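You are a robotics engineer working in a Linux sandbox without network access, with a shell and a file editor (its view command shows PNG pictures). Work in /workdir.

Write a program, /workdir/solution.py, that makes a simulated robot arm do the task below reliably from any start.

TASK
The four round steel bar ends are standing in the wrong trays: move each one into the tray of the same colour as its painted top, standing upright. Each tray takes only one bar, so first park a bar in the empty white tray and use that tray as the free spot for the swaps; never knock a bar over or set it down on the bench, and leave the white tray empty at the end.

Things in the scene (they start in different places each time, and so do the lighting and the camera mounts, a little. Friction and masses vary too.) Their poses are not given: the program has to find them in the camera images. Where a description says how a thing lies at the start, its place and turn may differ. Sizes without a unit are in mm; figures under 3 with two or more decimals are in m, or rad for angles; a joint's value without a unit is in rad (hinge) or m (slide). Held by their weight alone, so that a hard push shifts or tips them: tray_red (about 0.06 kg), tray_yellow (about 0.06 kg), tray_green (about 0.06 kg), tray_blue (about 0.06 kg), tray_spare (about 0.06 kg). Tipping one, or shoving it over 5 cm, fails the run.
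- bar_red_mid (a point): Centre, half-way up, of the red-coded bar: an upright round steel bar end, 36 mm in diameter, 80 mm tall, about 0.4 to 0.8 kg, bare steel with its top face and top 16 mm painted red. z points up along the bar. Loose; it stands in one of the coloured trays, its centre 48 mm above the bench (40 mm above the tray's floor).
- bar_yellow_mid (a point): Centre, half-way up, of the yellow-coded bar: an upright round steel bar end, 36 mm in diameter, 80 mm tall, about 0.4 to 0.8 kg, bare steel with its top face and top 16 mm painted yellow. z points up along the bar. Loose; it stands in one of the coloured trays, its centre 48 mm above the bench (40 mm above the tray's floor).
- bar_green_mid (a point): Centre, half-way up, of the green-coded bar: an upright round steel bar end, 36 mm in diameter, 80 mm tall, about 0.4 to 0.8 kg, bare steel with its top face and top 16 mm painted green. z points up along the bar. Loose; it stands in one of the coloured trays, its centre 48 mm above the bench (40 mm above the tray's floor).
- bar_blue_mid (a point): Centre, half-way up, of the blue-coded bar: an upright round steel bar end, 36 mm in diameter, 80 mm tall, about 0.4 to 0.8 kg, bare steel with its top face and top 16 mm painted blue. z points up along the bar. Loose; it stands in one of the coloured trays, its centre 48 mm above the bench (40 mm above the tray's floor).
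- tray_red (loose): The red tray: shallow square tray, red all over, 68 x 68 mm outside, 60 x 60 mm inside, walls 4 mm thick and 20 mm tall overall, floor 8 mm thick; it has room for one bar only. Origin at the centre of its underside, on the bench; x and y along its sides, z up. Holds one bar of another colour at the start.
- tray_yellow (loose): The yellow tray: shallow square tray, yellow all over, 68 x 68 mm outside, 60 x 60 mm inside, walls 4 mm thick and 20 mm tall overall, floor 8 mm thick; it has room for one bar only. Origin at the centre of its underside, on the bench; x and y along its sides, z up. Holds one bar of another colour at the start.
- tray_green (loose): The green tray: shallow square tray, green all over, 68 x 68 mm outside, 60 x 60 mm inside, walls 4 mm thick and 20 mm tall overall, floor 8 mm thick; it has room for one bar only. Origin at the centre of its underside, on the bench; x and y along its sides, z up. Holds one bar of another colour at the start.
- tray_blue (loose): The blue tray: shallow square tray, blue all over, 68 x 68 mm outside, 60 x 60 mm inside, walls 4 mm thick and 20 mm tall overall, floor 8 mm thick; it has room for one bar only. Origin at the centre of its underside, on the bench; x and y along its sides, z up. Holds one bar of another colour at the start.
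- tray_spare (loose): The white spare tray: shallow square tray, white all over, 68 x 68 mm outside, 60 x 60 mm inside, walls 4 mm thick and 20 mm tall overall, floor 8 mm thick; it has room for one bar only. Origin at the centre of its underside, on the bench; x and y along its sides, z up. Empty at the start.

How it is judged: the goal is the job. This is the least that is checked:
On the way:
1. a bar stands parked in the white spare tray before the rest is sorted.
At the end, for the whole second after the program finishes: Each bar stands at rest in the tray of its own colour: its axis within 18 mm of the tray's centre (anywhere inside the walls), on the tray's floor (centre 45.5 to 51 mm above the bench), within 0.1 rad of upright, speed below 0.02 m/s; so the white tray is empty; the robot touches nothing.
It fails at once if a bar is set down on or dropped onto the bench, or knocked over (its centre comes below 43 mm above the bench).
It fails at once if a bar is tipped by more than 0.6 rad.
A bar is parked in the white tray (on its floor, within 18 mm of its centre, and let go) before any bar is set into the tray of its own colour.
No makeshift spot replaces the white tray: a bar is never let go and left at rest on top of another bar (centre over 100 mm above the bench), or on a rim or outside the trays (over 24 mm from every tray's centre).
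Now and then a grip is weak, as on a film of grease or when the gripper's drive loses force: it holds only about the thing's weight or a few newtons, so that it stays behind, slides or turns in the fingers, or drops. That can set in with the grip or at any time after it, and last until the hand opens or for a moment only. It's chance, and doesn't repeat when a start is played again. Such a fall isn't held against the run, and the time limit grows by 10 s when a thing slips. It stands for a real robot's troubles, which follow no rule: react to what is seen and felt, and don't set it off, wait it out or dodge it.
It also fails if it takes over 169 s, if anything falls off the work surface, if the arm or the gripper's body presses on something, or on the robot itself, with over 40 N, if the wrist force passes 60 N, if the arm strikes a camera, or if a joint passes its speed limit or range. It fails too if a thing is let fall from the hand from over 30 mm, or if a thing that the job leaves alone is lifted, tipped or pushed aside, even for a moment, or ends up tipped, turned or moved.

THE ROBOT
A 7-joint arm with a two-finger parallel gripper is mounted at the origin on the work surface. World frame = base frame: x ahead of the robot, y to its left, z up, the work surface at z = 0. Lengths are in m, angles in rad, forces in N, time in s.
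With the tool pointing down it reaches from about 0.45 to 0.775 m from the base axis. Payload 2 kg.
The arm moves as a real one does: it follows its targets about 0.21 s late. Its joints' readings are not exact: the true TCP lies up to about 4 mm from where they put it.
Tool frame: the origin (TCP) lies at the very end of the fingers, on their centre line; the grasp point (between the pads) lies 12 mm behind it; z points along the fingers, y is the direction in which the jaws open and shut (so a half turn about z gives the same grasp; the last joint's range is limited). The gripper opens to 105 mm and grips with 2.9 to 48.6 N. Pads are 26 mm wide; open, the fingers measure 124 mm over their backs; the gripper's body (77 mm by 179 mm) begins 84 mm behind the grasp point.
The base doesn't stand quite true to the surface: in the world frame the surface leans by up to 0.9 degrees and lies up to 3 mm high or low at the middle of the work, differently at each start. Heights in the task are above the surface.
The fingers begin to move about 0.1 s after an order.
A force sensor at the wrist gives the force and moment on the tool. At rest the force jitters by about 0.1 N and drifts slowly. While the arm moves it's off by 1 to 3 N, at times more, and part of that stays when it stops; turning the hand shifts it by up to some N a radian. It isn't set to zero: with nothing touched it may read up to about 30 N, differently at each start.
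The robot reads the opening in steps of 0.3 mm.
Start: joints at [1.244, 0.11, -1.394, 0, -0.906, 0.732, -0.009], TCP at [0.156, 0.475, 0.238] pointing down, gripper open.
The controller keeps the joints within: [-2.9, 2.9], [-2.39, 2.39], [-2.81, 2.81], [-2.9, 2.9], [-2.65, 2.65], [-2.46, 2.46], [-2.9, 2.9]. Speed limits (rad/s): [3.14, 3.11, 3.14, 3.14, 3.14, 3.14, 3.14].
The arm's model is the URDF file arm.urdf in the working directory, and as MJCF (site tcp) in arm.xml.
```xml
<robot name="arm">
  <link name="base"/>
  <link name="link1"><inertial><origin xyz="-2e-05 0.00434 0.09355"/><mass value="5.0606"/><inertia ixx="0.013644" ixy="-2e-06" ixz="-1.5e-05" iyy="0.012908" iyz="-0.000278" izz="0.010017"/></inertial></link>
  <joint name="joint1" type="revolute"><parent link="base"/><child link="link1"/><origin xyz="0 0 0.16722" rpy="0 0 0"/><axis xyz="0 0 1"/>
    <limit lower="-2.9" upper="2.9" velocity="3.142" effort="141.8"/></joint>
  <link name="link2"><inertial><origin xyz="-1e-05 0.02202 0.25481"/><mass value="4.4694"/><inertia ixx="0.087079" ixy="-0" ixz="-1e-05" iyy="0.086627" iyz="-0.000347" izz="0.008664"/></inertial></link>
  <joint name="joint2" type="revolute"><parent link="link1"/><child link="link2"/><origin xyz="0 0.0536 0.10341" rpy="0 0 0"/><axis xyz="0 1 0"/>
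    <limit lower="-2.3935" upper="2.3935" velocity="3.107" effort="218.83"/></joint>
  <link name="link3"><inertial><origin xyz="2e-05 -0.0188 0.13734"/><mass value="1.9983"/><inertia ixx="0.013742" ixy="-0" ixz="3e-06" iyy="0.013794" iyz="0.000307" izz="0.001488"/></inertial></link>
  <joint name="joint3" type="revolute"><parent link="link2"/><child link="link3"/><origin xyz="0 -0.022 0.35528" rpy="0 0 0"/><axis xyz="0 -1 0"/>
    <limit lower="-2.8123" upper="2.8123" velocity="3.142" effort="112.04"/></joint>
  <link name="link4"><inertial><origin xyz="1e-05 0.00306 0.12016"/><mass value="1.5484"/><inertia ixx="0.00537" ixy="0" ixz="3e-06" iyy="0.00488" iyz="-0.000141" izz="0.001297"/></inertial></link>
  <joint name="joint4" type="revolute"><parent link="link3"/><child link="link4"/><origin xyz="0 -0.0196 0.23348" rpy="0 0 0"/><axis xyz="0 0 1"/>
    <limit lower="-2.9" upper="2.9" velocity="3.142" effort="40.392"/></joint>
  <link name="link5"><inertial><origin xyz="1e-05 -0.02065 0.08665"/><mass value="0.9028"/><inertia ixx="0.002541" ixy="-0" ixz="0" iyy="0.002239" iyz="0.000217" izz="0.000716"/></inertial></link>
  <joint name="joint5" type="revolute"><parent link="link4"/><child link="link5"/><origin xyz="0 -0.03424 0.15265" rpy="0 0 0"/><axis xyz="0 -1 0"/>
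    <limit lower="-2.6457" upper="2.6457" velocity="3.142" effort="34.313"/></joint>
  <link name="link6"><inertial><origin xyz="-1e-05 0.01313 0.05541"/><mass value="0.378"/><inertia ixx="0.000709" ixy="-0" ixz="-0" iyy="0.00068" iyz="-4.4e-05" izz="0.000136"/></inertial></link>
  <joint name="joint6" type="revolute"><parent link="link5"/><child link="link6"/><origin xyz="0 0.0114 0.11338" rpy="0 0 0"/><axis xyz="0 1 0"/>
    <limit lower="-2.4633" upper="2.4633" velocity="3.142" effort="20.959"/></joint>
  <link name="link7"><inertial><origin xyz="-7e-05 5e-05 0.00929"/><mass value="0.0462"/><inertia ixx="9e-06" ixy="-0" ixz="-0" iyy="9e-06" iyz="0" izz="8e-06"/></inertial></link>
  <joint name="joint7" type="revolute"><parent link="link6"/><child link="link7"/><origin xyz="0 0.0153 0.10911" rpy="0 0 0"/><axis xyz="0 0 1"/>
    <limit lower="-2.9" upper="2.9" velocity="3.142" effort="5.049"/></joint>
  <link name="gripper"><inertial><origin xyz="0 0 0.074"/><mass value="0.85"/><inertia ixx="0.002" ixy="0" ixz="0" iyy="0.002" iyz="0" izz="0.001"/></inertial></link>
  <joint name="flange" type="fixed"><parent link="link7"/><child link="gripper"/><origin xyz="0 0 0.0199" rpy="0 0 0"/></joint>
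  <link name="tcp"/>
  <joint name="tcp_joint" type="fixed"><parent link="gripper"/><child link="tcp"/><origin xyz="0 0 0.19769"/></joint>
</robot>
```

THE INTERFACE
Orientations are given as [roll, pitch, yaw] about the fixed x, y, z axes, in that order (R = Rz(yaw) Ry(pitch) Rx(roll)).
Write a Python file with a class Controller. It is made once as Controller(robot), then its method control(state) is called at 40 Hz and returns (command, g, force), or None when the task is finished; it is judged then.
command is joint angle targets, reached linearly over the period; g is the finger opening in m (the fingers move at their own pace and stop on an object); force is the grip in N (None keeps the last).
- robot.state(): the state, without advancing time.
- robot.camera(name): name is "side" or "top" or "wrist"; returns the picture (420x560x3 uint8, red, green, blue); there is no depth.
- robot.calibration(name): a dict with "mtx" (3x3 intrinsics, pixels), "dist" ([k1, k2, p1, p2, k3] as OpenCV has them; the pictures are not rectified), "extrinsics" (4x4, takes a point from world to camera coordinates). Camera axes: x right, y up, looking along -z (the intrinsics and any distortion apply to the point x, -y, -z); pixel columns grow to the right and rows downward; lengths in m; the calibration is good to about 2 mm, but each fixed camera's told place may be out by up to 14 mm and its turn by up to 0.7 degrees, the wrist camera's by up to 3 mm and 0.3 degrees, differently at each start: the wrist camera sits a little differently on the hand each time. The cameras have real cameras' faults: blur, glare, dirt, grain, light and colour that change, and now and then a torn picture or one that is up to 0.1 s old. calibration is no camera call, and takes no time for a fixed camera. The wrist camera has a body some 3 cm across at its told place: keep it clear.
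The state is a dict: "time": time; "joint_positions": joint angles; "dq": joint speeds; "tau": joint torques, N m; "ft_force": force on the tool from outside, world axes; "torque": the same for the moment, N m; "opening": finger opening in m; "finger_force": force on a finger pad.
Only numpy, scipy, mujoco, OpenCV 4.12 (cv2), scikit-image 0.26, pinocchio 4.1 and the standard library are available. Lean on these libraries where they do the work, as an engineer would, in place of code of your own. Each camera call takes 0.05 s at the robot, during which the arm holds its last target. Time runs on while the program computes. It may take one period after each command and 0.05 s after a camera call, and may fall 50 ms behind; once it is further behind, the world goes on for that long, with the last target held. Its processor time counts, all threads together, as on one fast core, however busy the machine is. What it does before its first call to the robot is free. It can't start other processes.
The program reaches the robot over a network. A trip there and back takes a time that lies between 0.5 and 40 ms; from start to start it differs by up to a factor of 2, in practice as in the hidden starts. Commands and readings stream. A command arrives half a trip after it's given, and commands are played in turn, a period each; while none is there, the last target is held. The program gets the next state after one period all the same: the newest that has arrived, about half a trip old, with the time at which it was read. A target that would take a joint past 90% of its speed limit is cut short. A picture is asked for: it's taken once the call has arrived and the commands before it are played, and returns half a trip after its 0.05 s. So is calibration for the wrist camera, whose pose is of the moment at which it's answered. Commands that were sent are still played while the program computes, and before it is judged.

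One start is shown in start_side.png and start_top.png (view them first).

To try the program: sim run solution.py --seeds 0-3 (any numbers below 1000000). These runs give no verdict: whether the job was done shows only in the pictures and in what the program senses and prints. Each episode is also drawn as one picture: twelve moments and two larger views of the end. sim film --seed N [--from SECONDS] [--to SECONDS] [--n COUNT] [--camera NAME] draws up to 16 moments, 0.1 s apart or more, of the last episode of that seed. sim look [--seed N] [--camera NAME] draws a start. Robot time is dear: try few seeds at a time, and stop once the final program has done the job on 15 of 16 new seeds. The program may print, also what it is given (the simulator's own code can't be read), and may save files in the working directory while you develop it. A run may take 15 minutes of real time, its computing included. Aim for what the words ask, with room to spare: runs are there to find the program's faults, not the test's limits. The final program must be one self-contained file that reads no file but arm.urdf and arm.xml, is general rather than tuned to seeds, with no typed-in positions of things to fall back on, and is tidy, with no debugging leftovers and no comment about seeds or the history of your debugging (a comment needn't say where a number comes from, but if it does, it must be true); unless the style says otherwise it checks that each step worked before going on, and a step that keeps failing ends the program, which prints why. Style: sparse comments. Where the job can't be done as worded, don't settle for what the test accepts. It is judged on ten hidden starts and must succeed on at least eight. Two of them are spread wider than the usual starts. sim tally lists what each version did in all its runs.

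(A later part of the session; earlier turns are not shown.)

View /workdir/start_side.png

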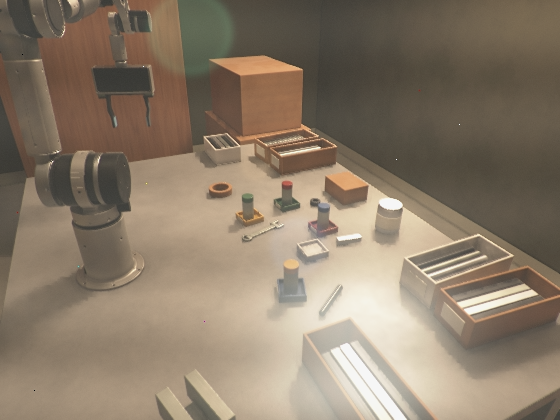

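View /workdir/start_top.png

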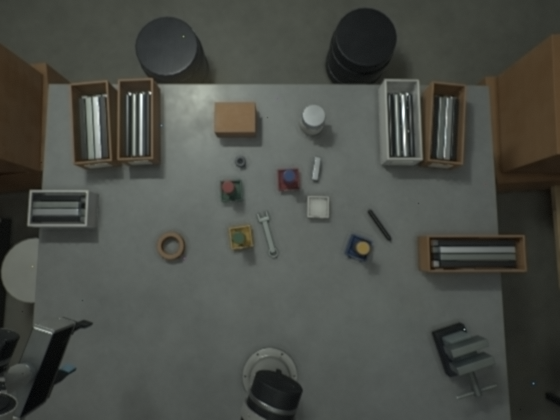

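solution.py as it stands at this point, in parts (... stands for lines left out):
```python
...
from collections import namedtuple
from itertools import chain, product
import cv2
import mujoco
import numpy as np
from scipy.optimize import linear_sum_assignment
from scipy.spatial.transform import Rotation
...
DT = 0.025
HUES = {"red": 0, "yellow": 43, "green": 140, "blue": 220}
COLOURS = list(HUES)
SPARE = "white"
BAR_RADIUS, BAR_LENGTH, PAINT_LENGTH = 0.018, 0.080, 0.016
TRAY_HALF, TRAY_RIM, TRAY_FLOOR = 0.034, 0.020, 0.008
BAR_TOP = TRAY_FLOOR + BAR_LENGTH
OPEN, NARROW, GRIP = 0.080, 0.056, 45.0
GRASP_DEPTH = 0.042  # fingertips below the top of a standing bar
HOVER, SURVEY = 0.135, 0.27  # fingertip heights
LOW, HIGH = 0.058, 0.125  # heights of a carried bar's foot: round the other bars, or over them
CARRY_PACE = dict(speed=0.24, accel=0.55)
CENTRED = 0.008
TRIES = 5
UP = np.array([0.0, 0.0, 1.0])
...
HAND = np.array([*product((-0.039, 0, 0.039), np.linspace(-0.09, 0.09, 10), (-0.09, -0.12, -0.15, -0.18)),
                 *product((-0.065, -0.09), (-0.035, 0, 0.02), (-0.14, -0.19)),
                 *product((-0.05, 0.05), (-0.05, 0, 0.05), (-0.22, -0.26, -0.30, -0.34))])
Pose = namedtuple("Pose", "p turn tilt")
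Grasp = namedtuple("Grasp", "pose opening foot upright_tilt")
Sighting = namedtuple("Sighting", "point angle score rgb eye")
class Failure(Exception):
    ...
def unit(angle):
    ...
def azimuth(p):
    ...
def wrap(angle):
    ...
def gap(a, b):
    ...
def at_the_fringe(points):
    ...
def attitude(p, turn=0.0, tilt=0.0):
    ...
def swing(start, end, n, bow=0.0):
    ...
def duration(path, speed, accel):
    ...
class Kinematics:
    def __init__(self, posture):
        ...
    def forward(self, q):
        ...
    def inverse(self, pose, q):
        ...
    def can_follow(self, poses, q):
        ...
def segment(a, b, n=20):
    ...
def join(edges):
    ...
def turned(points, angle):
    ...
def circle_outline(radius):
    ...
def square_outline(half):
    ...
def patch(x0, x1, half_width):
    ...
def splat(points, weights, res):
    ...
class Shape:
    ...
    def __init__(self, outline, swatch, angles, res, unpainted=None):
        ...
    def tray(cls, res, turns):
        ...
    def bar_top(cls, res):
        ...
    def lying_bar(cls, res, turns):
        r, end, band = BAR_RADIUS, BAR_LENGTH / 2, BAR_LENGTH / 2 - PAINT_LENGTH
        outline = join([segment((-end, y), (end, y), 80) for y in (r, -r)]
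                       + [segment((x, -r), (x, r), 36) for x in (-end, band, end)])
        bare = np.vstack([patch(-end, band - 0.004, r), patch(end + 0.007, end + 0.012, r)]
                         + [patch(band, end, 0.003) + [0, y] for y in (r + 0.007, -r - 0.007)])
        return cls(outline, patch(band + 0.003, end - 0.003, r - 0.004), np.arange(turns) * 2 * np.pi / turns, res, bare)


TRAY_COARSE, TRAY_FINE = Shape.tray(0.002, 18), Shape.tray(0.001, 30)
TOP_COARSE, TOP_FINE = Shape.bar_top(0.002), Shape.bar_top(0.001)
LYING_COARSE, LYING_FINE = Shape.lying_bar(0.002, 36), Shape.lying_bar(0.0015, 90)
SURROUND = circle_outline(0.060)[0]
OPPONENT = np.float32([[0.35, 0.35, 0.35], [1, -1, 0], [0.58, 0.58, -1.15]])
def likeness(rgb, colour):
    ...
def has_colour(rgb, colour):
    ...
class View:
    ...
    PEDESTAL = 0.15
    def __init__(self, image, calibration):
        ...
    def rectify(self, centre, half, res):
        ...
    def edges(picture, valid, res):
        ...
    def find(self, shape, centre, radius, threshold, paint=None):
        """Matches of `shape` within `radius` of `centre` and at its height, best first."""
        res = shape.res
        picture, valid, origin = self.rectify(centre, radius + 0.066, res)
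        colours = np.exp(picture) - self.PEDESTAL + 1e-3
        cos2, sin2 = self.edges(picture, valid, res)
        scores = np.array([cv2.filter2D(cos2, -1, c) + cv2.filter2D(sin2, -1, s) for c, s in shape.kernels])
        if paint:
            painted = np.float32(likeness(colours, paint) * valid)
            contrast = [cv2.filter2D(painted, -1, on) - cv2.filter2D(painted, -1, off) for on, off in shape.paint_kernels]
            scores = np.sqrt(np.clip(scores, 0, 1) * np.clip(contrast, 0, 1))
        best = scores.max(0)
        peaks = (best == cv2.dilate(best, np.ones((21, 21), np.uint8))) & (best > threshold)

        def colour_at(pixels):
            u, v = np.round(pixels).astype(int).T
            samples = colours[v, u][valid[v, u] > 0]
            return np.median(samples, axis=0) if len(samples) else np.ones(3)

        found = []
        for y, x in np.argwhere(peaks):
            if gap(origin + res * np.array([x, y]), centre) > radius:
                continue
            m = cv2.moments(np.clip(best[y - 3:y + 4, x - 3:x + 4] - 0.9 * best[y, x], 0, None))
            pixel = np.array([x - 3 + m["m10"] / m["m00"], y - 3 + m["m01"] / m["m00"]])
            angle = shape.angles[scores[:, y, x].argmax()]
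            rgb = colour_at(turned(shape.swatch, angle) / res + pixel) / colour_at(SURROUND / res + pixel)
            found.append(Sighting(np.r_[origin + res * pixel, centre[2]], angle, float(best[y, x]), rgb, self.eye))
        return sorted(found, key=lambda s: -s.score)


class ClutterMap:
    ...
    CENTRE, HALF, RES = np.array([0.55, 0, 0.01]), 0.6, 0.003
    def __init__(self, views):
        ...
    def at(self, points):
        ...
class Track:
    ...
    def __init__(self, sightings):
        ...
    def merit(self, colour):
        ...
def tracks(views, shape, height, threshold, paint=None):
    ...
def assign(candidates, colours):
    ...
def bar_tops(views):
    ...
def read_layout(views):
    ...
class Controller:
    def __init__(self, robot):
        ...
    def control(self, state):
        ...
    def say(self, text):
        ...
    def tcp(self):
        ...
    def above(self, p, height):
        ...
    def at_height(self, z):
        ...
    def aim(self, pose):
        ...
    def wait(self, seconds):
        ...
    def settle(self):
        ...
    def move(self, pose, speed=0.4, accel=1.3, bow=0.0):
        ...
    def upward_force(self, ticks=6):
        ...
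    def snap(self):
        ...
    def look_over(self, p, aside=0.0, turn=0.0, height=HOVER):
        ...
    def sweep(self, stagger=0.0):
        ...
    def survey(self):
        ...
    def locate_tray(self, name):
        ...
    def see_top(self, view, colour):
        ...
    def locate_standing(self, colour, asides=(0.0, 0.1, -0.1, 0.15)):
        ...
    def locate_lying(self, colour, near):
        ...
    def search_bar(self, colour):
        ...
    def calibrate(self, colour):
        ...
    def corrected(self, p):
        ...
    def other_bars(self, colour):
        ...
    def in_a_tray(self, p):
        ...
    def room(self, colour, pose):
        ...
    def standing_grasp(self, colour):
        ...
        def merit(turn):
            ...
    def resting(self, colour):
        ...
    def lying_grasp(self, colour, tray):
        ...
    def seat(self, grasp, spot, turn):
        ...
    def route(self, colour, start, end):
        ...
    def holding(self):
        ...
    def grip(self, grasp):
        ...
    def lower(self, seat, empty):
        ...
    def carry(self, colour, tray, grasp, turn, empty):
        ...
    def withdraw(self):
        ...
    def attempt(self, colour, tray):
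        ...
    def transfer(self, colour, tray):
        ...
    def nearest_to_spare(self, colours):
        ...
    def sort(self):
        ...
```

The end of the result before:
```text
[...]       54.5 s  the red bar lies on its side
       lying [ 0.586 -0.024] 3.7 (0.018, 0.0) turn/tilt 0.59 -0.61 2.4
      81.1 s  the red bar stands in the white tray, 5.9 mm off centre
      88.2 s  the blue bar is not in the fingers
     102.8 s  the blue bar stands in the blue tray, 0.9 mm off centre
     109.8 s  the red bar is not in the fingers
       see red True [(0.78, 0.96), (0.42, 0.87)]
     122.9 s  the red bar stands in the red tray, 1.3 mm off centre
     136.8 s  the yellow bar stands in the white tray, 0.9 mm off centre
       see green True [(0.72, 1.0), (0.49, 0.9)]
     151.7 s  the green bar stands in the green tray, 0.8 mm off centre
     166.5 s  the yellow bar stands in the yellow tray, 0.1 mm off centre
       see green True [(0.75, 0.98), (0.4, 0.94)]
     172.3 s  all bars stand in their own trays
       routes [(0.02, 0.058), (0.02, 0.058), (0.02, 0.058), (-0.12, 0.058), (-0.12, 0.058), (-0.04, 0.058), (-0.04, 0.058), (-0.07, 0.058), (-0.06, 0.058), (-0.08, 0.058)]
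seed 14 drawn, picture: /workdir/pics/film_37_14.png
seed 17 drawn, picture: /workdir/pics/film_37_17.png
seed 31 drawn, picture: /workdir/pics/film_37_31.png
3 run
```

```bash
cd /workdir; python3 -m pyflakes solution.py 2>&1 | head; awk 'length>120{print FILENAME": "FNR": "length}' solution.py; wc -l solution.py; sed -n '/^class Controller/,$p' solution.py
```

```text
solution.py: 182: 121
solution.py: 249: 122
750 solution.py
class Controller:
    def __init__(self, robot):
        self.robot = robot
        self.state = robot.state()
        self.q = np.array(self.state["joint_positions"])
        self.kin = Kinematics(self.q)
        p, R = self.kin.forward(self.q)
        self.pose = Pose(p, wrap(azimuth(-R[:, 0]) - azimuth(p)), 0.0)
        self.camera_offset = R.T @ (np.linalg.inv(robot.calibration("wrist")["extrinsics"])[:3, 3] - p)
        self.camera_error = np.zeros(3)
        self.opening = OPEN
        self.plane = np.zeros(3)
        self.clutter = None
        self.trays, self.bars, self.place_of, self.lying = {}, {}, {}, {}
        self.fallen = False
        self.job = self.sort()

    def control(self, state):
        self.state = state
        try:
            next(self.job)
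        except StopIteration:
            return None
        except Failure as why:
            self.say(f"stopped: {why}")
            return None
        return self.q, self.opening, GRIP

    def say(self, text):
        print(f"{self.state['time']:6.1f} s  {text}")

    # Motion

    def tcp(self):
        return self.kin.forward(self.state["joint_positions"])[0]

    def above(self, p, height):
        return np.r_[p[:2], self.plane @ [p[0], p[1], 1] + height]

    def at_height(self, z):
        return self.pose._replace(p=np.r_[self.pose.p[:2], z])

    def aim(self, pose):
        self.pose = pose
        self.q = self.kin.inverse(pose, self.q)

    def wait(self, seconds):
        for _ in range(round(seconds / DT)):
            yield

    def settle(self):
        for _ in range(40):
            if np.linalg.norm(self.tcp() - self.pose.p) < 0.0015 and np.abs(self.state["dq"]).max() < 0.02:
                return
            yield

    def move(self, pose, speed=0.4, accel=1.3, bow=0.0):
        n = int(duration(swing(self.pose, pose, 30, bow), speed, accel) / DT) + 1
        for row in swing(self.pose, pose, n, bow)[1:]:
            self.aim(Pose(row[:3], *row[3:]))
            yield

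    def upward_force(self, ticks=6):
        total = 0.0
        for _ in range(ticks):
            total += self.state["ft_force"][2]
            yield
        return total / ticks

    # Seeing

    def snap(self):
        yield from self.settle()
        yield from self.wait(0.1)
        image, calibration = self.robot.camera("wrist"), self.robot.calibration("wrist")
        yield
        return View(image, calibration)

    def look_over(self, p, aside=0.0, turn=0.0, height=HOVER):
        """Take a picture with the camera over `p`, or `aside` to the left of it."""
        eye = p[:2] + aside * unit(azimuth(p) + np.pi / 2)
        target = eye - (attitude(eye, turn) @ self.camera_offset)[:2]
        target = np.clip(np.hypot(*target), 0.3, 0.76) * unit(azimuth(target))
        yield from self.move(Pose(self.above(target, height), azimuth(eye) - azimuth(target) + turn, 0.0))
        return (yield from self.snap())

    def sweep(self, stagger=0.0):
        views = []
        for radius, angles in ((0.395, np.linspace(0.72, -0.72, 5)), (0.56, np.linspace(-0.6, 0.6, 5))):
            for angle in angles + stagger:
                yield from self.move(Pose(np.r_[radius * unit(angle), SURVEY], 0.0, 0.0), speed=0.55, accel=2)
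                views.append((yield from self.snap()))
        return views

    def survey(self):
        views = []
        for stagger in (0.0, 0.15, -0.2):
            views += yield from self.sweep(stagger)
            if layout := read_layout(views):
                break
        else:
            raise Failure("could not make out five trays and four bars")
        trays, bars, self.place_of = layout
        self.trays = {c: t.point[:2] for c, t in trays.items()}
        self.bars = {c: b.point[:2] for c, b in bars.items()}
        tops = np.array([b.point for b in bars.values()])
        A = np.vstack([np.c_[tops[:, :2], np.ones(4)], 0.15 * np.eye(2, 3)])  # the last rows favour a level bench
        self.plane = np.linalg.lstsq(A, np.r_[tops[:, 2] - BAR_TOP, 0, 0], rcond=None)[0]
        self.clutter = ClutterMap(views)
        self.say("found " + ", ".join(f"{bar} in {tray}" for bar, tray in self.place_of.items()))

    def locate_tray(self, name):
        for aside, reach in ((0.0, 0.04), (0.0, 0.12), (0.03, 0.04), (-0.03, 0.12), (0.0, 0.04)):
            view = yield from self.look_over(self.trays[name], aside)
            found = [s for s in view.find(TRAY_FINE, self.above(self.trays[name], TRAY_RIM), reach, 0.55)
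                     if gap(s.point, self.trays[name]) < 0.04 or likeness(s.rgb, name) > 0.5]
            if found:
                self.trays[name] = found[0].point[:2]
                if gap(found[0].point, view.eye) < abs(aside) + 0.015:
                    return
        raise Failure(f"cannot see the {name} tray where it stood")

    def see_top(self, view, colour):
        for s in view.find(TOP_FINE, self.above(self.bars[colour], BAR_TOP), 0.035, 0.6):
            if has_colour(s.rgb, colour):
                self.bars[colour] = s.point[:2]
                self.lying.pop(colour, None)
                return True
        return False

    def locate_standing(self, colour, asides=(0.0, 0.1, -0.1, 0.15)):
        if gap(self.bars[colour], self.trays[colour]) < TRAY_HALF:
            asides = [a for a in asides if a]  # from straight above, the top blends into its own tray
        for aside in asides:
            if self.see_top((yield from self.look_over(self.bars[colour], aside)), colour):
                return True
        return False

    def locate_lying(self, colour, near):
        view = yield from self.look_over(near)
        for s in view.find(LYING_FINE, self.above(near, BAR_RADIUS + 0.005), 0.07, 0.56, colour):
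            if has_colour(s.rgb, colour):
                self.bars[colour], self.lying[colour] = s.point[:2], s.angle
                self.say(f"the {colour} bar lies on its side")
                return True
        return False

    def search_bar(self, colour):
        """Find a bar that has fallen: first about the place where it was lost, then all over."""
        self.fallen = True
        inside = self.bars[colour] - 0.05 * unit(azimuth(self.bars[colour]))
        views = []
        for aside in (0.08, -0.08):
            views.append((yield from self.look_over(inside, aside, height=SURVEY)))
        for everywhere in (False, True):
            if everywhere:
                views = yield from self.sweep()
            tops = [t for t in bar_tops(views) if len(t.sightings) > 1]
            if top := assign([t for t in tops if has_colour(t.sightings[0].rgb, colour)], [colour]).get(colour):
                self.bars[colour] = top.point[:2]
                if (yield from self.locate_standing(colour)):
                    return
            for side in tracks(views, LYING_COARSE, BAR_RADIUS, 0.55, colour)[:2]:
                if (yield from self.locate_lying(colour, side.point)):
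                    return
        raise Failure(f"the {colour} bar is nowhere in sight")

    def calibrate(self, colour):
        """Looking at one bar with the hand turned both ways shows how the camera is off on the hand."""
        A, b = [], []
        for turn in (1.1, -1.1):
            if self.see_top((yield from self.look_over(self.bars[colour], turn=turn)), colour):
                A.append(np.c_[np.eye(2), attitude(*self.pose)[:2, :2]])
                b.append(self.bars[colour])
        if len(A) < 2:
            self.say("could not check the camera's mount; using its calibration as told")
            return
        self.camera_error[:2] = np.clip(np.linalg.solve(np.vstack(A), np.concatenate(b))[2:], -0.006, 0.006)

    def corrected(self, p):
        return p[:2] - (attitude(p) @ self.camera_error)[:2]

    # Planning

    def other_bars(self, colour):
        return np.array([p for c, p in self.bars.items() if c != colour])

    def in_a_tray(self, p):
        return any(gap(p, centre) < TRAY_HALF - BAR_RADIUS for centre in self.trays.values())

    def room(self, colour, pose):
        """Clearance of the hand from the other bars and from clutter."""
        points = pose.p + HAND @ attitude(*pose).T
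        z = points[:, 2] - self.above(pose.p, 0)[2]
        beside = np.linalg.norm(points[:, None, :2] - self.other_bars(colour), axis=2).min(1) - BAR_RADIUS
        clutter = (self.clutter.at(points) > 0.03) * np.where(at_the_fringe(points), 0.12, 0.04)
        return min(np.maximum(beside, z - BAR_TOP).min(), (z - clutter).min())

    def standing_grasp(self, colour):
        """From above, turned just enough to keep the fingers off other bars; also the turn for setting down."""
        spot = self.corrected(self.bars[colour])

        def merit(turn):
            reach = (OPEN / 2 + 0.005) * unit(azimuth(spot) + turn + np.pi / 2)
            nearest = min(gap(spot + side * reach, p) for p in self.other_bars(colour) for side in (1, -1))
            return min(nearest, 0.05) - 0.002 * abs(turn)

        foot = self.above(spot, TRAY_FLOOR if self.in_a_tray(spot) else 0)
        pose = Pose(foot + (BAR_LENGTH - GRASP_DEPTH) * UP, max(np.linspace(-1.5, 1.5, 21), key=merit), 0.0)
        return Grasp(pose, OPEN, foot, 0.0), 0.0

    def resting(self, colour):
        """Height of a lying bar's centre, and its slope up towards the painted end, where a tray props it."""
        spot = self.bars[colour]
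        tray = min(self.trays.values(), key=lambda centre: gap(centre, spot))
        ahead, aside = turned(tray - spot, -self.lying[colour])
        if abs(aside) > TRAY_HALF or abs(ahead) > TRAY_HALF + BAR_LENGTH / 2 - 0.004:
            return BAR_RADIUS, 0.0
        if abs(ahead) < 0.007:  # across both rims
            return BAR_RADIUS + TRAY_RIM, 0.0
        if abs(ahead) < TRAY_HALF:  # one end on the tray's floor
            return BAR_RADIUS + 0.016, -0.22 * np.sign(ahead)
        return BAR_RADIUS + 0.012, 0.3 * np.sign(ahead)  # one end on the bench

    def lying_grasp(self, colour, tray):
        """Leaning towards the painted end, so that a quarter turn stands the bar up; also the turn for setting down."""
        height, slope = self.resting(colour)
        level = np.r_[unit(self.lying[colour]), 0]
        axis = np.cos(slope) * level + np.sin(slope) * UP
        foot = self.above(self.corrected(self.bars[colour]), height) - BAR_LENGTH / 2 * axis
        across = (NARROW / 2 + 0.005) * np.cross(UP, level)
        options = []
        for along, lean, side in product((0.04, 0.05, 0.065), np.radians([5, 15, 25, 35, 45, 55]), (1, -1)):
            p = foot + along * axis + 0.005 * UP - 0.012 * (np.cos(lean) * UP + np.sin(lean) * level)
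            pose = Pose(p, wrap(azimuth(side * level) - azimuth(p)), side * lean)
            grasp = Grasp(pose, NARROW, foot, side * (lean + slope - np.pi / 2))
            at_pick = self.room(colour, pose)
            off_trays = min(gap(p + s * across, centre) for centre in self.trays.values() for s in (1, -1))
            for turn in np.linspace(-2.4, 2.4, 17):
                seat = self.seat(grasp, self.corrected(self.trays[tray]), turn)
                room = min(at_pick, self.room(colour, seat))
                if room > 0.006:
                    effort = 0.01 * abs(lean - 0.7) + 0.002 * abs(turn - pose.turn) + 0.1 * abs(along - 0.05)
                    options.append((min(room, 0.025) + min(off_trays, 0.06) - effort, grasp, seat))
        for _, grasp, seat in sorted(options, key=lambda o: -o[0])[:100]:
            high = grasp.pose._replace(p=self.above(grasp.pose.p, HIGH + 0.05))
            poses = [self.pose, high._replace(tilt=0.0), high, grasp.pose, high, high._replace(tilt=seat.tilt),
                     seat._replace(p=seat.p + HIGH * UP), seat]
            if self.kin.can_follow(poses, self.q):
                return grasp, seat.turn
        raise Failure(f"there is no room or reach to stand the {colour} bar up")

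    def seat(self, grasp, spot, turn):
        """The pose in which the gripped bar stands on a tray's floor at `spot`."""
        foot = attitude(*grasp.pose).T @ (grasp.foot - grasp.pose.p)
        p = self.above(spot, TRAY_FLOOR) - attitude(spot, turn, grasp.upright_tilt) @ foot
        return Pose(p, turn + azimuth(spot) - azimuth(p), grasp.upright_tilt)

    def route(self, colour, start, end):
        """The bend and height of the carrying path with the least harm in a fall: short, low and over bare bench."""
        options = []
        for bow in np.linspace(-0.2, 0.2, 41):
            path = swing(start, end, 60, bow)
            radius = np.hypot(path[:, 0], path[:, 1])
            nearest = np.linalg.norm(path[:, None, :2] - self.other_bars(colour), axis=2).min(1)
            under_way = np.minimum(*(np.linalg.norm(path[:, :2] - v.p[:2], axis=1) for v in (start, end))) > TRAY_HALF
            low = nearest.min() > 0.062 and not (at_the_fringe(path) & under_way).any()
            risk = 8 * self.clutter.at(path) + 400 * np.clip(0.085 - nearest, 0, None)
            risk += 50 * ((radius < 0.36) | (radius > 0.74)) * under_way
            options.append((duration(path, **CARRY_PACE) * np.mean(1 + risk) * (1 if low else 2), bow, low))
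        _, bow, low = min(options)
        return bow, LOW if low else HIGH

    # Handling

    def holding(self):
        return 1.6 * BAR_RADIUS < self.state["opening"] < 2.5 * BAR_RADIUS

    def grip(self, grasp):
        """Close on the bar; returns the force reading with the hand empty, or None if it is not gripped."""
        pose = grasp.pose
        self.opening = grasp.opening
        if pose.tilt:
            high = pose._replace(p=self.above(pose.p, HIGH + 0.05))
            yield from self.move(high._replace(tilt=0.0))
            yield from self.move(high)
        yield from self.move(pose._replace(p=pose.p + (0.045 if pose.tilt else 0.07) * UP), speed=0.3)
        yield from self.settle()
        free = self.state["ft_force"][2]
        for _ in self.move(pose, speed=0.04 if pose.tilt else 0.12):
            if self.state["ft_force"][2] - free > 8:
                self.aim(self.at_height(self.tcp()[2] + 0.002))
                break
            yield
        if self.pose.p[2] > pose.p[2] + 0.012:
            return None
        yield from self.settle()
        empty = yield from self.upward_force()
        self.opening = 0.0
        for _ in range(60):
            yield
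            if self.holding() and self.state["finger_force"] > GRIP / 2:
                break
        yield from self.wait(0.15)
        return empty if self.holding() else None

    def lower(self, seat, empty):
        """Feel down until the tray carries the bar, which may hang lower than it was gripped."""
        yield from self.move(seat._replace(p=seat.p + GRASP_DEPTH * UP), speed=0.18, accel=0.6)
        yield from self.settle()
        hanging = yield from self.upward_force()
        threshold = max(hanging + 2.5, (hanging + empty) / 2)
        while self.pose.p[2] > seat.p[2] - 0.02:
            speed = 0.03 if self.pose.p[2] > seat.p[2] + 0.008 else 0.012
            self.aim(self.at_height(self.pose.p[2] - speed * DT))
            yield
            if self.state["ft_force"][2] > threshold:
                self.aim(self.at_height(self.tcp()[2]))
                yield from self.wait(0.15)
                if (yield from self.upward_force()) > threshold - 0.5:
                    return
        if (yield from self.upward_force(20)) < hanging + 1:
            raise Failure("felt no floor under the bar")

    def carry(self, colour, tray, grasp, turn, empty):
        seat = self.seat(grasp, self.corrected(self.trays[tray]), turn)
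        bow, height = (0.0, HIGH) if seat.tilt else self.route(colour, grasp.pose, seat)
        over = seat._replace(p=seat.p + (height - TRAY_FLOOR) * UP)
        lifted = self.at_height(over.p[2] + self.plane[:2] @ (grasp.pose.p - seat.p)[:2])
        weakest = GRIP
        for _ in chain(self.move(lifted, speed=0.18, accel=0.6), self.settle()):
            weakest = min(weakest, self.state["finger_force"])
            yield
        if weakest < 0.9 * GRIP and not seat.tilt and self.in_a_tray(grasp.foot):
            self.say(f"the grip on the {colour} bar feels weak; setting it back")
            seat = grasp.pose
        else:
            if seat.tilt:
                yield from self.move(lifted._replace(tilt=seat.tilt), **CARRY_PACE)
            yield from self.move(over, bow=bow, **CARRY_PACE)
            yield from self.wait(0.1)
        yield from self.lower(seat, empty)

    def withdraw(self):
        """Open the hand where it is and take it straight up."""
        self.opening = NARROW if self.pose.tilt else OPEN
        for _ in range(60):
            yield
            if self.state["opening"] > self.opening - 0.01:
                break
        else:
            raise Failure("the fingers do not open")
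        z = self.above(self.pose.p, HOVER + 0.03 * abs(self.pose.tilt))[2]
        yield from self.move(self.at_height(max(z, self.pose.p[2])), speed=0.2)
        self.opening = OPEN
        if self.pose.tilt:
            yield from self.move(self.pose._replace(tilt=0.0))

    def attempt(self, colour, tray):
        """One try at moving a bar; leaves the hand clear and returns whether the bar was set down."""
        grasp, turn_at_tray = self.lying_grasp(colour, tray) if colour in self.lying else self.standing_grasp(colour)
        empty = yield from self.grip(grasp)
        held = empty is not None
        if held:
            for _ in self.carry(colour, tray, grasp._replace(pose=self.pose), turn_at_tray, empty):
                if not (held := self.holding()):
                    break
                yield
        if not held:
            self.say(f"the {colour} bar is not in the fingers")
        self.bars[colour] = (self.tcp() - 0.012 * attitude(*self.pose)[:, 2])[:2]
        yield from self.withdraw()
        return held

    def transfer(self, colour, tray):
        yield from self.locate_tray(tray)
        if not (yield from self.locate_standing(colour)):
            yield from self.search_bar(colour)
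        for _ in range(TRIES):
            set_down = yield from self.attempt(colour, tray)
            side = 0.1 if azimuth(self.trays[self.place_of[colour]]) > azimuth(self.pose.p) else -0.1
            asides = (side, -side) if gap(self.bars[colour], self.trays[tray]) < TRAY_HALF else (0.0, side)
            if not (self.in_a_tray(self.bars[colour]) and (yield from self.locate_standing(colour, asides))):
                yield from self.search_bar(colour)
                yield from self.locate_tray(tray)
            offset = gap(self.bars[colour], self.trays[tray])
            if set_down and offset < CENTRED and colour not in self.lying:
                self.place_of[colour] = tray
                self.say(f"the {colour} bar stands in the {tray} tray, {1e3 * offset:.1f} mm off centre")
                return
        raise Failure(f"could not get the {colour} bar into the {tray} tray in {TRIES} tries")

    def nearest_to_spare(self, colours):
        return min(colours, key=lambda c: gap(self.bars[c], self.trays[SPARE]))

    def sort(self):
        yield from self.survey()
        yield from self.calibrate(self.nearest_to_spare(COLOURS))
        while wrong := [c for c in COLOURS if self.place_of[c] != c]:
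            free = next(t for t in self.trays if t not in self.place_of.values())
            yield from self.transfer(self.nearest_to_spare(wrong) if free == SPARE else free, free)
        if self.fallen:  # a falling bar may have hit the others
            for colour in sorted(COLOURS, key=lambda c: azimuth(self.trays[c])):
                seen = yield from self.locate_standing(colour)
                if not seen or gap(self.bars[colour], self.trays[colour]) > CENTRED:
                    yield from self.transfer(colour, colour)
        self.say("all bars stand in their own trays")
```

```bash
cd /workdir; python3 - <<'E'
s=open('solution.py').read()
def rep(a,b):
    global s
    assert s.count(a)==1,a
    s=s.replace(a,b)
rep('''        return cls(outline, patch(band + 0.003, end - 0.003, r - 0.004), np.arange(turns) * 2 * np.pi / turns, res, bare)
''','''        painted = patch(band + 0.003, end - 0.003, r - 0.004)
        return cls(outline, painted, np.arange(turns) * 2 * np.pi / turns, res, bare)
''')
rep('''            contrast = [cv2.filter2D(painted, -1, on) - cv2.filter2D(painted, -1, off) for on, off in shape.paint_kernels]
''','''            contrast = [cv2.filter2D(painted, -1, on) - cv2.filter2D(painted, -1, off)
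                        for on, off in shape.paint_kernels]
''')
open('solution.py','w').write(s)
import sys; sys.path.insert(0,'.')
from solution import *
q=np.array([1.244,0.11,-1.394,0,-0.906,0.732,-0.009]); k=Kinematics(q); P0=Pose(k.forward(q)[0],0.,0.)
for r in (.36,.45,.74,.78,.8):
    print(r,[k.can_follow([P0,Pose(np.r_[r*unit(a),.175],t,0.),Pose(np.r_[r*unit(a),.04],t,0.)],q) for a in (-.8,0,.8) for t in (-1.1,0,1.1)])
E
sim run solution.py --seeds 100-107
```

```text
0.36 [True, True, True, True, True, True, True, True, True]
0.45 [True, True, True, True, True, True, True, True, True]
0.74 [True, True, True, True, True, True, True, True, True]
0.78 [True, True, True, True, True, True, True, True, True]
0.8 [True, True, True, True, True, True, True, True, True]
seed 100: ran (95.13 s, 2.7 s of it while the program computed)
  peaks (forces smoothed over 0.04 s; joint_speed as a share of its limit): {'wrist_N': 8.94, 'joint_speed': 0.49}
  printed:
      12.6 s  found red in green, yellow in blue, green in yellow, blue in red
      35.4 s  the blue bar stands in the white tray, 0.6 mm off centre
      51.3 s  the red bar stands in the red tray, 0.8 mm off centre
      65.1 s  the green bar stands in the green tray, 0.5 mm off centre
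      79.3 s  the yellow bar stands in the yellow tray, 0.6 mm off centre
      93.8 s  the blue bar stands in the blue tray, 0.5 mm off centre
      93.8 s  all bars stand in their own trays
seed 101: ran (104.91 s, 3.01 s of it while the program computed)
  peaks (forces smoothed over 0.04 s; joint_speed as a share of its limit): {'wrist_N': 7.4, 'joint_speed': 0.49}
  printed:
      12.6 s  found red in blue, yellow in green, green in yellow, blue in red
      34.9 s  the blue bar stands in the white tray, 0.9 mm off centre
      48.0 s  the red bar stands in the red tray, 2.0 mm off centre
      62.1 s  the blue bar stands in the blue tray, 1.1 mm off centre
      75.9 s  the green bar stands in the white tray, 1.7 mm off centre
      89.0 s  the yellow bar stands in the yellow tray, 0.7 mm off centre
     103.6 s  the green bar stands in the green tray, 1.0 mm off centre
     103.6 s  all bars stand in their own trays
seed 102: ran (95.42 s, 2.81 s of it while the program computed)
  peaks (forces smoothed over 0.04 s; joint_speed as a share of its limit): {'wrist_N': 11.38, 'joint_speed': 0.49}
  printed:
      12.6 s  found red in blue, yellow in green, green in red, blue in yellow
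      34.8 s  the green bar stands in the white tray, 0.9 mm off centre
      51.4 s  the red bar stands in the red tray, 0.7 mm off centre
      65.2 s  the blue bar stands in the blue tray, 0.6 mm off centre
      79.0 s  the yellow bar stands in the yellow tray, 0.4 mm off centre
      94.1 s  the green bar stands in the green tray, 0.8 mm off centre
      94.1 s  all bars stand in their own trays
seed 103: ran (108.61 s, 2.94 s of it while the program computed)
  peaks (forces smoothed over 0.04 s; joint_speed as a share of its limit): {'wrist_N': 9.49, 'joint_speed': 0.49}
  printed:
      12.6 s  found red in green, yellow in blue, green in red, blue in yellow
      35.0 s  the yellow bar stands in the white tray, 0.3 mm off centre
      48.1 s  the blue bar stands in the blue tray, 0.4 mm off centre
      62.0 s  the yellow bar stands in the yellow tray, 0.1 mm off centre
      77.5 s  the red bar stands in the white tray, 0.7 mm off centre
      90.9 s  the green bar stands in the green tray, 0.3 mm off centre
     107.3 s  the red bar stands in the red tray, 0.2 mm off centre
     107.3 s  all bars stand in their own trays
seed 104: ran (97.12 s, 2.91 s of it while the program computed)
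  peaks (forces smoothed over 0.04 s; joint_speed as a share of its limit): {'wrist_N': 9.03, 'joint_speed': 0.49}
  printed:
      12.6 s  found red in green, yellow in blue, green in yellow, blue in red
      33.7 s  the yellow bar stands in the white tray, 1.1 mm off centre
      39.5 s  the blue bar is not in the fingers
      52.3 s  the blue bar stands in the blue tray, 1.2 mm off centre
      65.2 s  the red bar stands in the red tray, 1.1 mm off centre
      78.8 s  the green bar stands in the green tray, 1.4 mm off centre
      95.8 s  the yellow bar stands in the yellow tray, 0.7 mm off centre
      95.8 s  all bars stand in their own trays
seed 105: ran (113.77 s, 2.78 s of it while the program computed)
  peaks (forces smoothed over 0.04 s; joint_speed as a share of its limit): {'wrist_N': 7.82, 'joint_speed': 0.49}
  printed:
      12.6 s  found red in blue, yellow in green, green in yellow, blue in red
      34.4 s  the blue bar stands in the white tray, 0.4 mm off centre
      48.0 s  the red bar stands in the red tray, 1.0 mm off centre
      54.5 s  the blue bar is not in the fingers
      67.8 s  the blue bar stands in the blue tray, 1.0 mm off centre
      83.0 s  the green bar stands in the white tray, 1.0 mm off centre
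      96.6 s  the yellow bar stands in the yellow tray, 1.0 mm off centre
     112.5 s  the green bar stands in the green tray, 0.8 mm off centre
     112.5 s  all bars stand in their own trays
seed 106: ran (108.07 s, 3.08 s of it while the program computed)
  peaks (forces smoothed over 0.04 s; joint_speed as a share of its limit): {'wrist_N': 9.19, 'joint_speed': 0.49}
  printed:
      12.6 s  found red in green, yellow in blue, green in red, blue in yellow
      34.6 s  the yellow bar stands in the white tray, 1.0 mm off centre
      49.1 s  the blue bar stands in the blue tray, 0.8 mm off centre
      62.7 s  the yellow bar stands in the yellow tray, 1.0 mm off centre
      77.5 s  the green bar stands in the white tray, 0.4 mm off centre
      91.4 s  the red bar stands in the red tray, 0.4 mm off centre
     106.8 s  the green bar stands in the green tray, 0.5 mm off centre
     106.8 s  all bars stand in their own trays
seed 107: ran (110.39 s, 2.98 s of it while the program computed)
  peaks (forces smoothed over 0.04 s; joint_speed as a share of its limit): {'wrist_N': 9.25, 'joint_speed': 0.49}
  printed:
      12.6 s  found red in blue, yellow in green, green in yellow, blue in red
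      34.7 s  the green bar stands in the white tray, 1.3 mm off centre
      47.8 s  the yellow bar stands in the yellow tray, 0.3 mm off centre
      61.4 s  the green bar stands in the green tray, 1.1 mm off centre
      77.0 s  the blue bar stands in the white tray, 1.1 mm off centre
      91.0 s  the red bar stands in the red tray, 1.2 mm off centre
     109.1 s  the blue bar stands in the blue tray, 0.9 mm off centre
     109.1 s  all bars stand in their own trays
seed 100 drawn, picture: /workdir/pics/film_45_100.png
seed 101 drawn, picture: /workdir/pics/film_45_101.png
seed 102 drawn, picture: /workdir/pics/film_45_102.png
seed 103 drawn, picture: /workdir/pics/film_45_103.png
seed 104 drawn, picture: /workdir/pics/film_45_104.png
seed 105 drawn, picture: /workdir/pics/film_45_105.png
seed 106 drawn, picture: /workdir/pics/film_45_106.png
seed 107 drawn, picture: /workdir/pics/film_45_107.png
8 run
```

```bash
cd /workdir; sim run solution.py --seeds 108-115 | grep -v "drawn"; python3 - <<'E'
import cv2,glob,numpy as np
I=[]
for s in range(100,116):
    f=sorted(glob.glob(f'pics/film_*_{s}.png'))[-1]; im=cv2.imread(f)[675:,600:][90:290,140:460]
    im=cv2.resize(im,None,fx=1.4,fy=1.4,interpolation=cv2.INTER_CUBIC); cv2.putText(im,str(s),(4,18),0,.6,(0,255,255),2); I.append(im)
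cv2.imwrite('dev/m.png',np.vstack([np.hstack(I[i:i+4]) for i in range(0,16,4)]))
E
sim tally
```

View /workdir/dev/m.png

```text
seed 108: ran (94.11 s, 2.83 s of it while the program computed)
  peaks (forces smoothed over 0.04 s; joint_speed as a share of its limit): {'wrist_N': 9.63, 'joint_speed': 0.49}
  printed:
      12.6 s  found red in green, yellow in blue, green in yellow, blue in red
      36.2 s  the yellow bar stands in the white tray, 1.5 mm off centre
      53.2 s  the blue bar stands in the blue tray, 0.6 mm off centre
      67.0 s  the red bar stands in the red tray, 0.9 mm off centre
      79.4 s  the green bar stands in the green tray, 0.9 mm off centre
      92.8 s  the yellow bar stands in the yellow tray, 0.8 mm off centre
      92.8 s  all bars stand in their own trays
seed 109: ran (91.4 s, 3.01 s of it while the program computed)
  peaks (forces smoothed over 0.04 s; joint_speed as a share of its limit): {'wrist_N': 8.68, 'joint_speed': 0.49}
  printed:
      12.6 s  found red in blue, yellow in green, green in red, blue in yellow
      35.1 s  the red bar stands in the white tray, 0.3 mm off centre
      48.8 s  the blue bar stands in the blue tray, 0.1 mm off centre
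      61.3 s  the yellow bar stands in the yellow tray, 0.4 mm off centre
      76.2 s  the green bar stands in the green tray, 0.3 mm off centre
      90.1 s  the red bar stands in the red tray, 0.9 mm off centre
      90.1 s  all bars stand in their own trays
seed 110: ran (92.82 s, 2.96 s of it while the program computed)
  peaks (forces smoothed over 0.04 s; joint_speed as a share of its limit): {'wrist_N': 9.23, 'joint_speed': 0.49}
  printed:
      12.6 s  found red in green, yellow in blue, green in yellow, blue in red
      33.7 s  the red bar stands in the white tray, 1.6 mm off centre
      47.9 s  the green bar stands in the green tray, 0.4 mm off centre
      61.9 s  the yellow bar stands in the yellow tray, 0.6 mm off centre
      75.8 s  the blue bar stands in the blue tray, 0.5 mm off centre
      91.5 s  the red bar stands in the red tray, 1.4 mm off centre
      91.5 s  all bars stand in their own trays
seed 111: ran (107.88 s, 2.93 s of it while the program computed)
  peaks (forces smoothed over 0.04 s; joint_speed as a share of its limit): {'wrist_N': 8.56, 'joint_speed': 0.49}
  printed:
      12.6 s  found red in green, yellow in blue, green in red, blue in yellow
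      34.8 s  the green bar stands in the white tray, 0.8 mm off centre
      48.9 s  the red bar stands in the red tray, 1.0 mm off centre
      63.0 s  the green bar stands in the green tray, 0.6 mm off centre
      76.9 s  the blue bar stands in the white tray, 0.4 mm off centre
      90.6 s  the yellow bar stands in the yellow tray, 0.1 mm off centre
     106.6 s  the blue bar stands in the blue tray, 0.9 mm off centre
     106.6 s  all bars stand in their own trays
seed 112: ran (95.94 s, 3.02 s of it while the program computed)
  peaks (forces smoothed over 0.04 s; joint_speed as a share of its limit): {'wrist_N': 11.59, 'joint_speed': 0.49}
  printed:
      12.6 s  found red in blue, yellow in green, green in red, blue in yellow
      34.7 s  the red bar stands in the white tray, 1.1 mm off centre
      48.5 s  the blue bar stands in the blue tray, 0.2 mm off centre
      62.2 s  the yellow bar stands in the yellow tray, 0.9 mm off centre
      79.7 s  the green bar stands in the green tray, 0.7 mm off centre
      94.6 s  the red bar stands in the red tray, 3.0 mm off centre
      94.6 s  all bars stand in their own trays
seed 113: ran (93.08 s, 2.85 s of it while the program computed)
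  peaks (forces smoothed over 0.04 s; joint_speed as a share of its limit): {'wrist_N': 9.75, 'joint_speed': 0.49}
  printed:
      12.6 s  found red in green, yellow in blue, green in yellow, blue in red
      33.8 s  the green bar stands in the white tray, 0.8 mm off centre
      47.2 s  the yellow bar stands in the yellow tray, 1.1 mm off centre
      61.3 s  the blue bar stands in the blue tray, 0.7 mm off centre
      74.8 s  the red bar stands in the red tray, 1.0 mm off centre
      91.8 s  the green bar stands in the green tray, 1.1 mm off centre
      91.8 s  all bars stand in their own trays
seed 114: ran (93.71 s, 2.92 s of it while the program computed)
  peaks (forces smoothed over 0.04 s; joint_speed as a share of its limit): {'wrist_N': 11.34, 'joint_speed': 0.49}
  printed:
      12.6 s  found red in blue, yellow in green, green in red, blue in yellow
      35.2 s  the blue bar stands in the white tray, 1.2 mm off centre
      49.0 s  the yellow bar stands in the yellow tray, 0.8 mm off centre
      62.2 s  the green bar stands in the green tray, 0.5 mm off centre
      76.2 s  the red bar stands in the red tray, 0.2 mm off centre
      92.4 s  the blue bar stands in the blue tray, 0.8 mm off centre
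      92.4 s  all bars stand in their own trays
seed 115: ran (111.58 s, 3.04 s of it while the program computed)
  peaks (forces smoothed over 0.04 s; joint_speed as a share of its limit): {'wrist_N': 7.63, 'joint_speed': 0.49}
  printed:
      12.6 s  found red in green, yellow in blue, green in red, blue in yellow
      34.9 s  the yellow bar stands in the white tray, 0.1 mm off centre
      40.9 s  the grip on the blue bar feels weak; setting it back
      56.4 s  the blue bar stands in the blue tray, 0.6 mm off centre
      70.2 s  the yellow bar stands in the yellow tray, 0.9 mm off centre
      83.6 s  the red bar stands in the white tray, 0.8 mm off centre
      96.4 s  the green bar stands in the green tray, 0.7 mm off centre
     110.3 s  the red bar stands in the red tray, 0.6 mm off centre
     110.3 s  all bars stand in their own trays
8 run
version 1, dev/p0.py: 2 runs, on seeds 0,2; peak wrist force 0 N, highest fall 0 mm, largest shift of a thing to be left alone 0 mm
version 2, dev/p1.py: 4 runs, on seeds 0-3; peak wrist force 1 N, highest fall 0 mm, largest shift of a thing to be left alone 0 mm
version 3, dev/run.py: 4 runs, on seeds 0-3; peak wrist force 11 N, highest fall 0 mm, largest shift of a thing to be left alone 0 mm
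version 4, dev/run.py: 8 runs, on seeds 10-17; peak wrist force 22 N, highest fall 0 mm, largest shift of a thing to be left alone 0 mm
version 5, dev/runi.py: 2 runs, on seeds 13-14; peak wrist force 8 N, highest fall 83 mm, largest shift of a thing to be left alone 33 mm
version 6, dev/runi.py: 2 runs, on seeds 13-14; peak wrist force 25 N, highest fall 88 mm, largest shift of a thing to be left alone 6 mm
version 7, dev/runi.py: 4 runs, on seeds 14-17; peak wrist force 9 N, highest fall 36 mm, largest shift of a thing to be left alone 20 mm
version 8, dev/run.py: 8 runs, on seeds 30-37; peak wrist force 11 N, highest fall 0 mm, largest shift of a thing to be left alone 0 mm
version 9, dev/runi.py: 3 runs, on seeds 14,17,31; peak wrist force 10 N, highest fall 28 mm, largest shift of a thing to be left alone 0 mm
version 10, solution.py as it stands: 16 runs, on seeds 100-115; peak wrist force 12 N, highest fall 0 mm, largest shift of a thing to be left alone 0 mm
```

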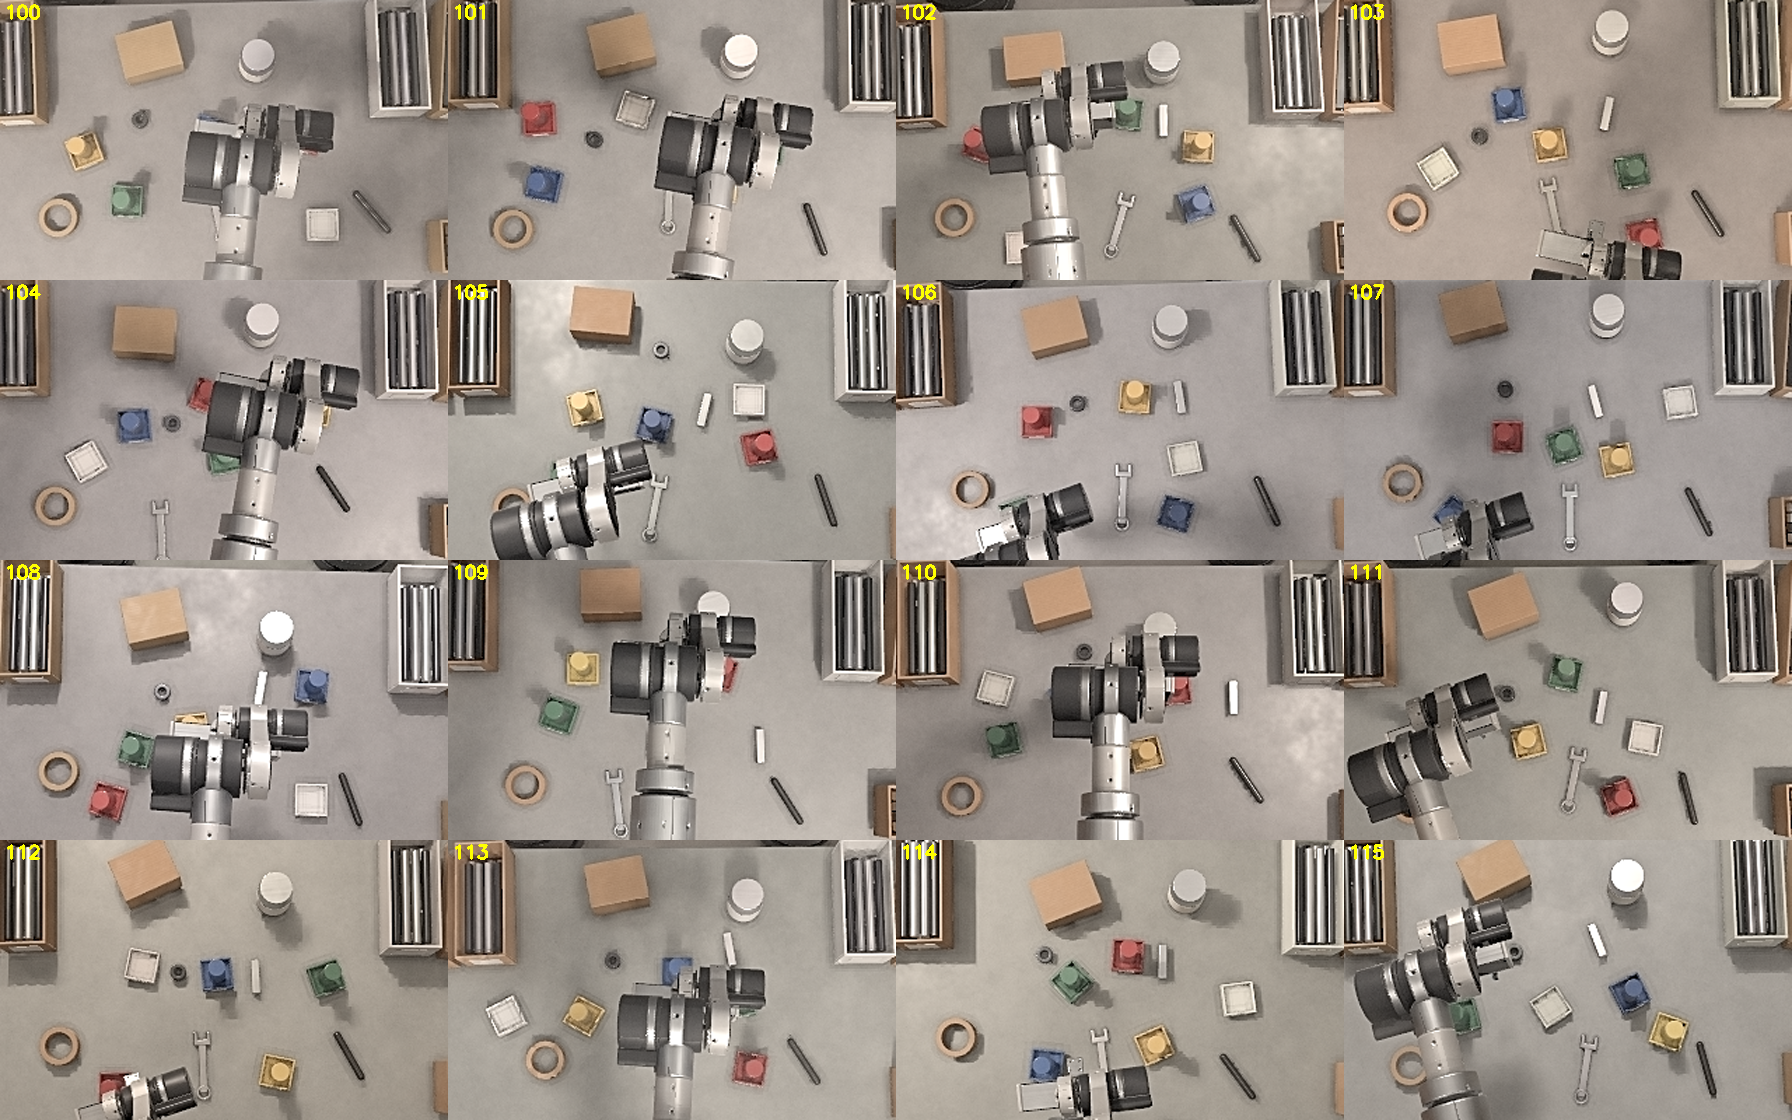

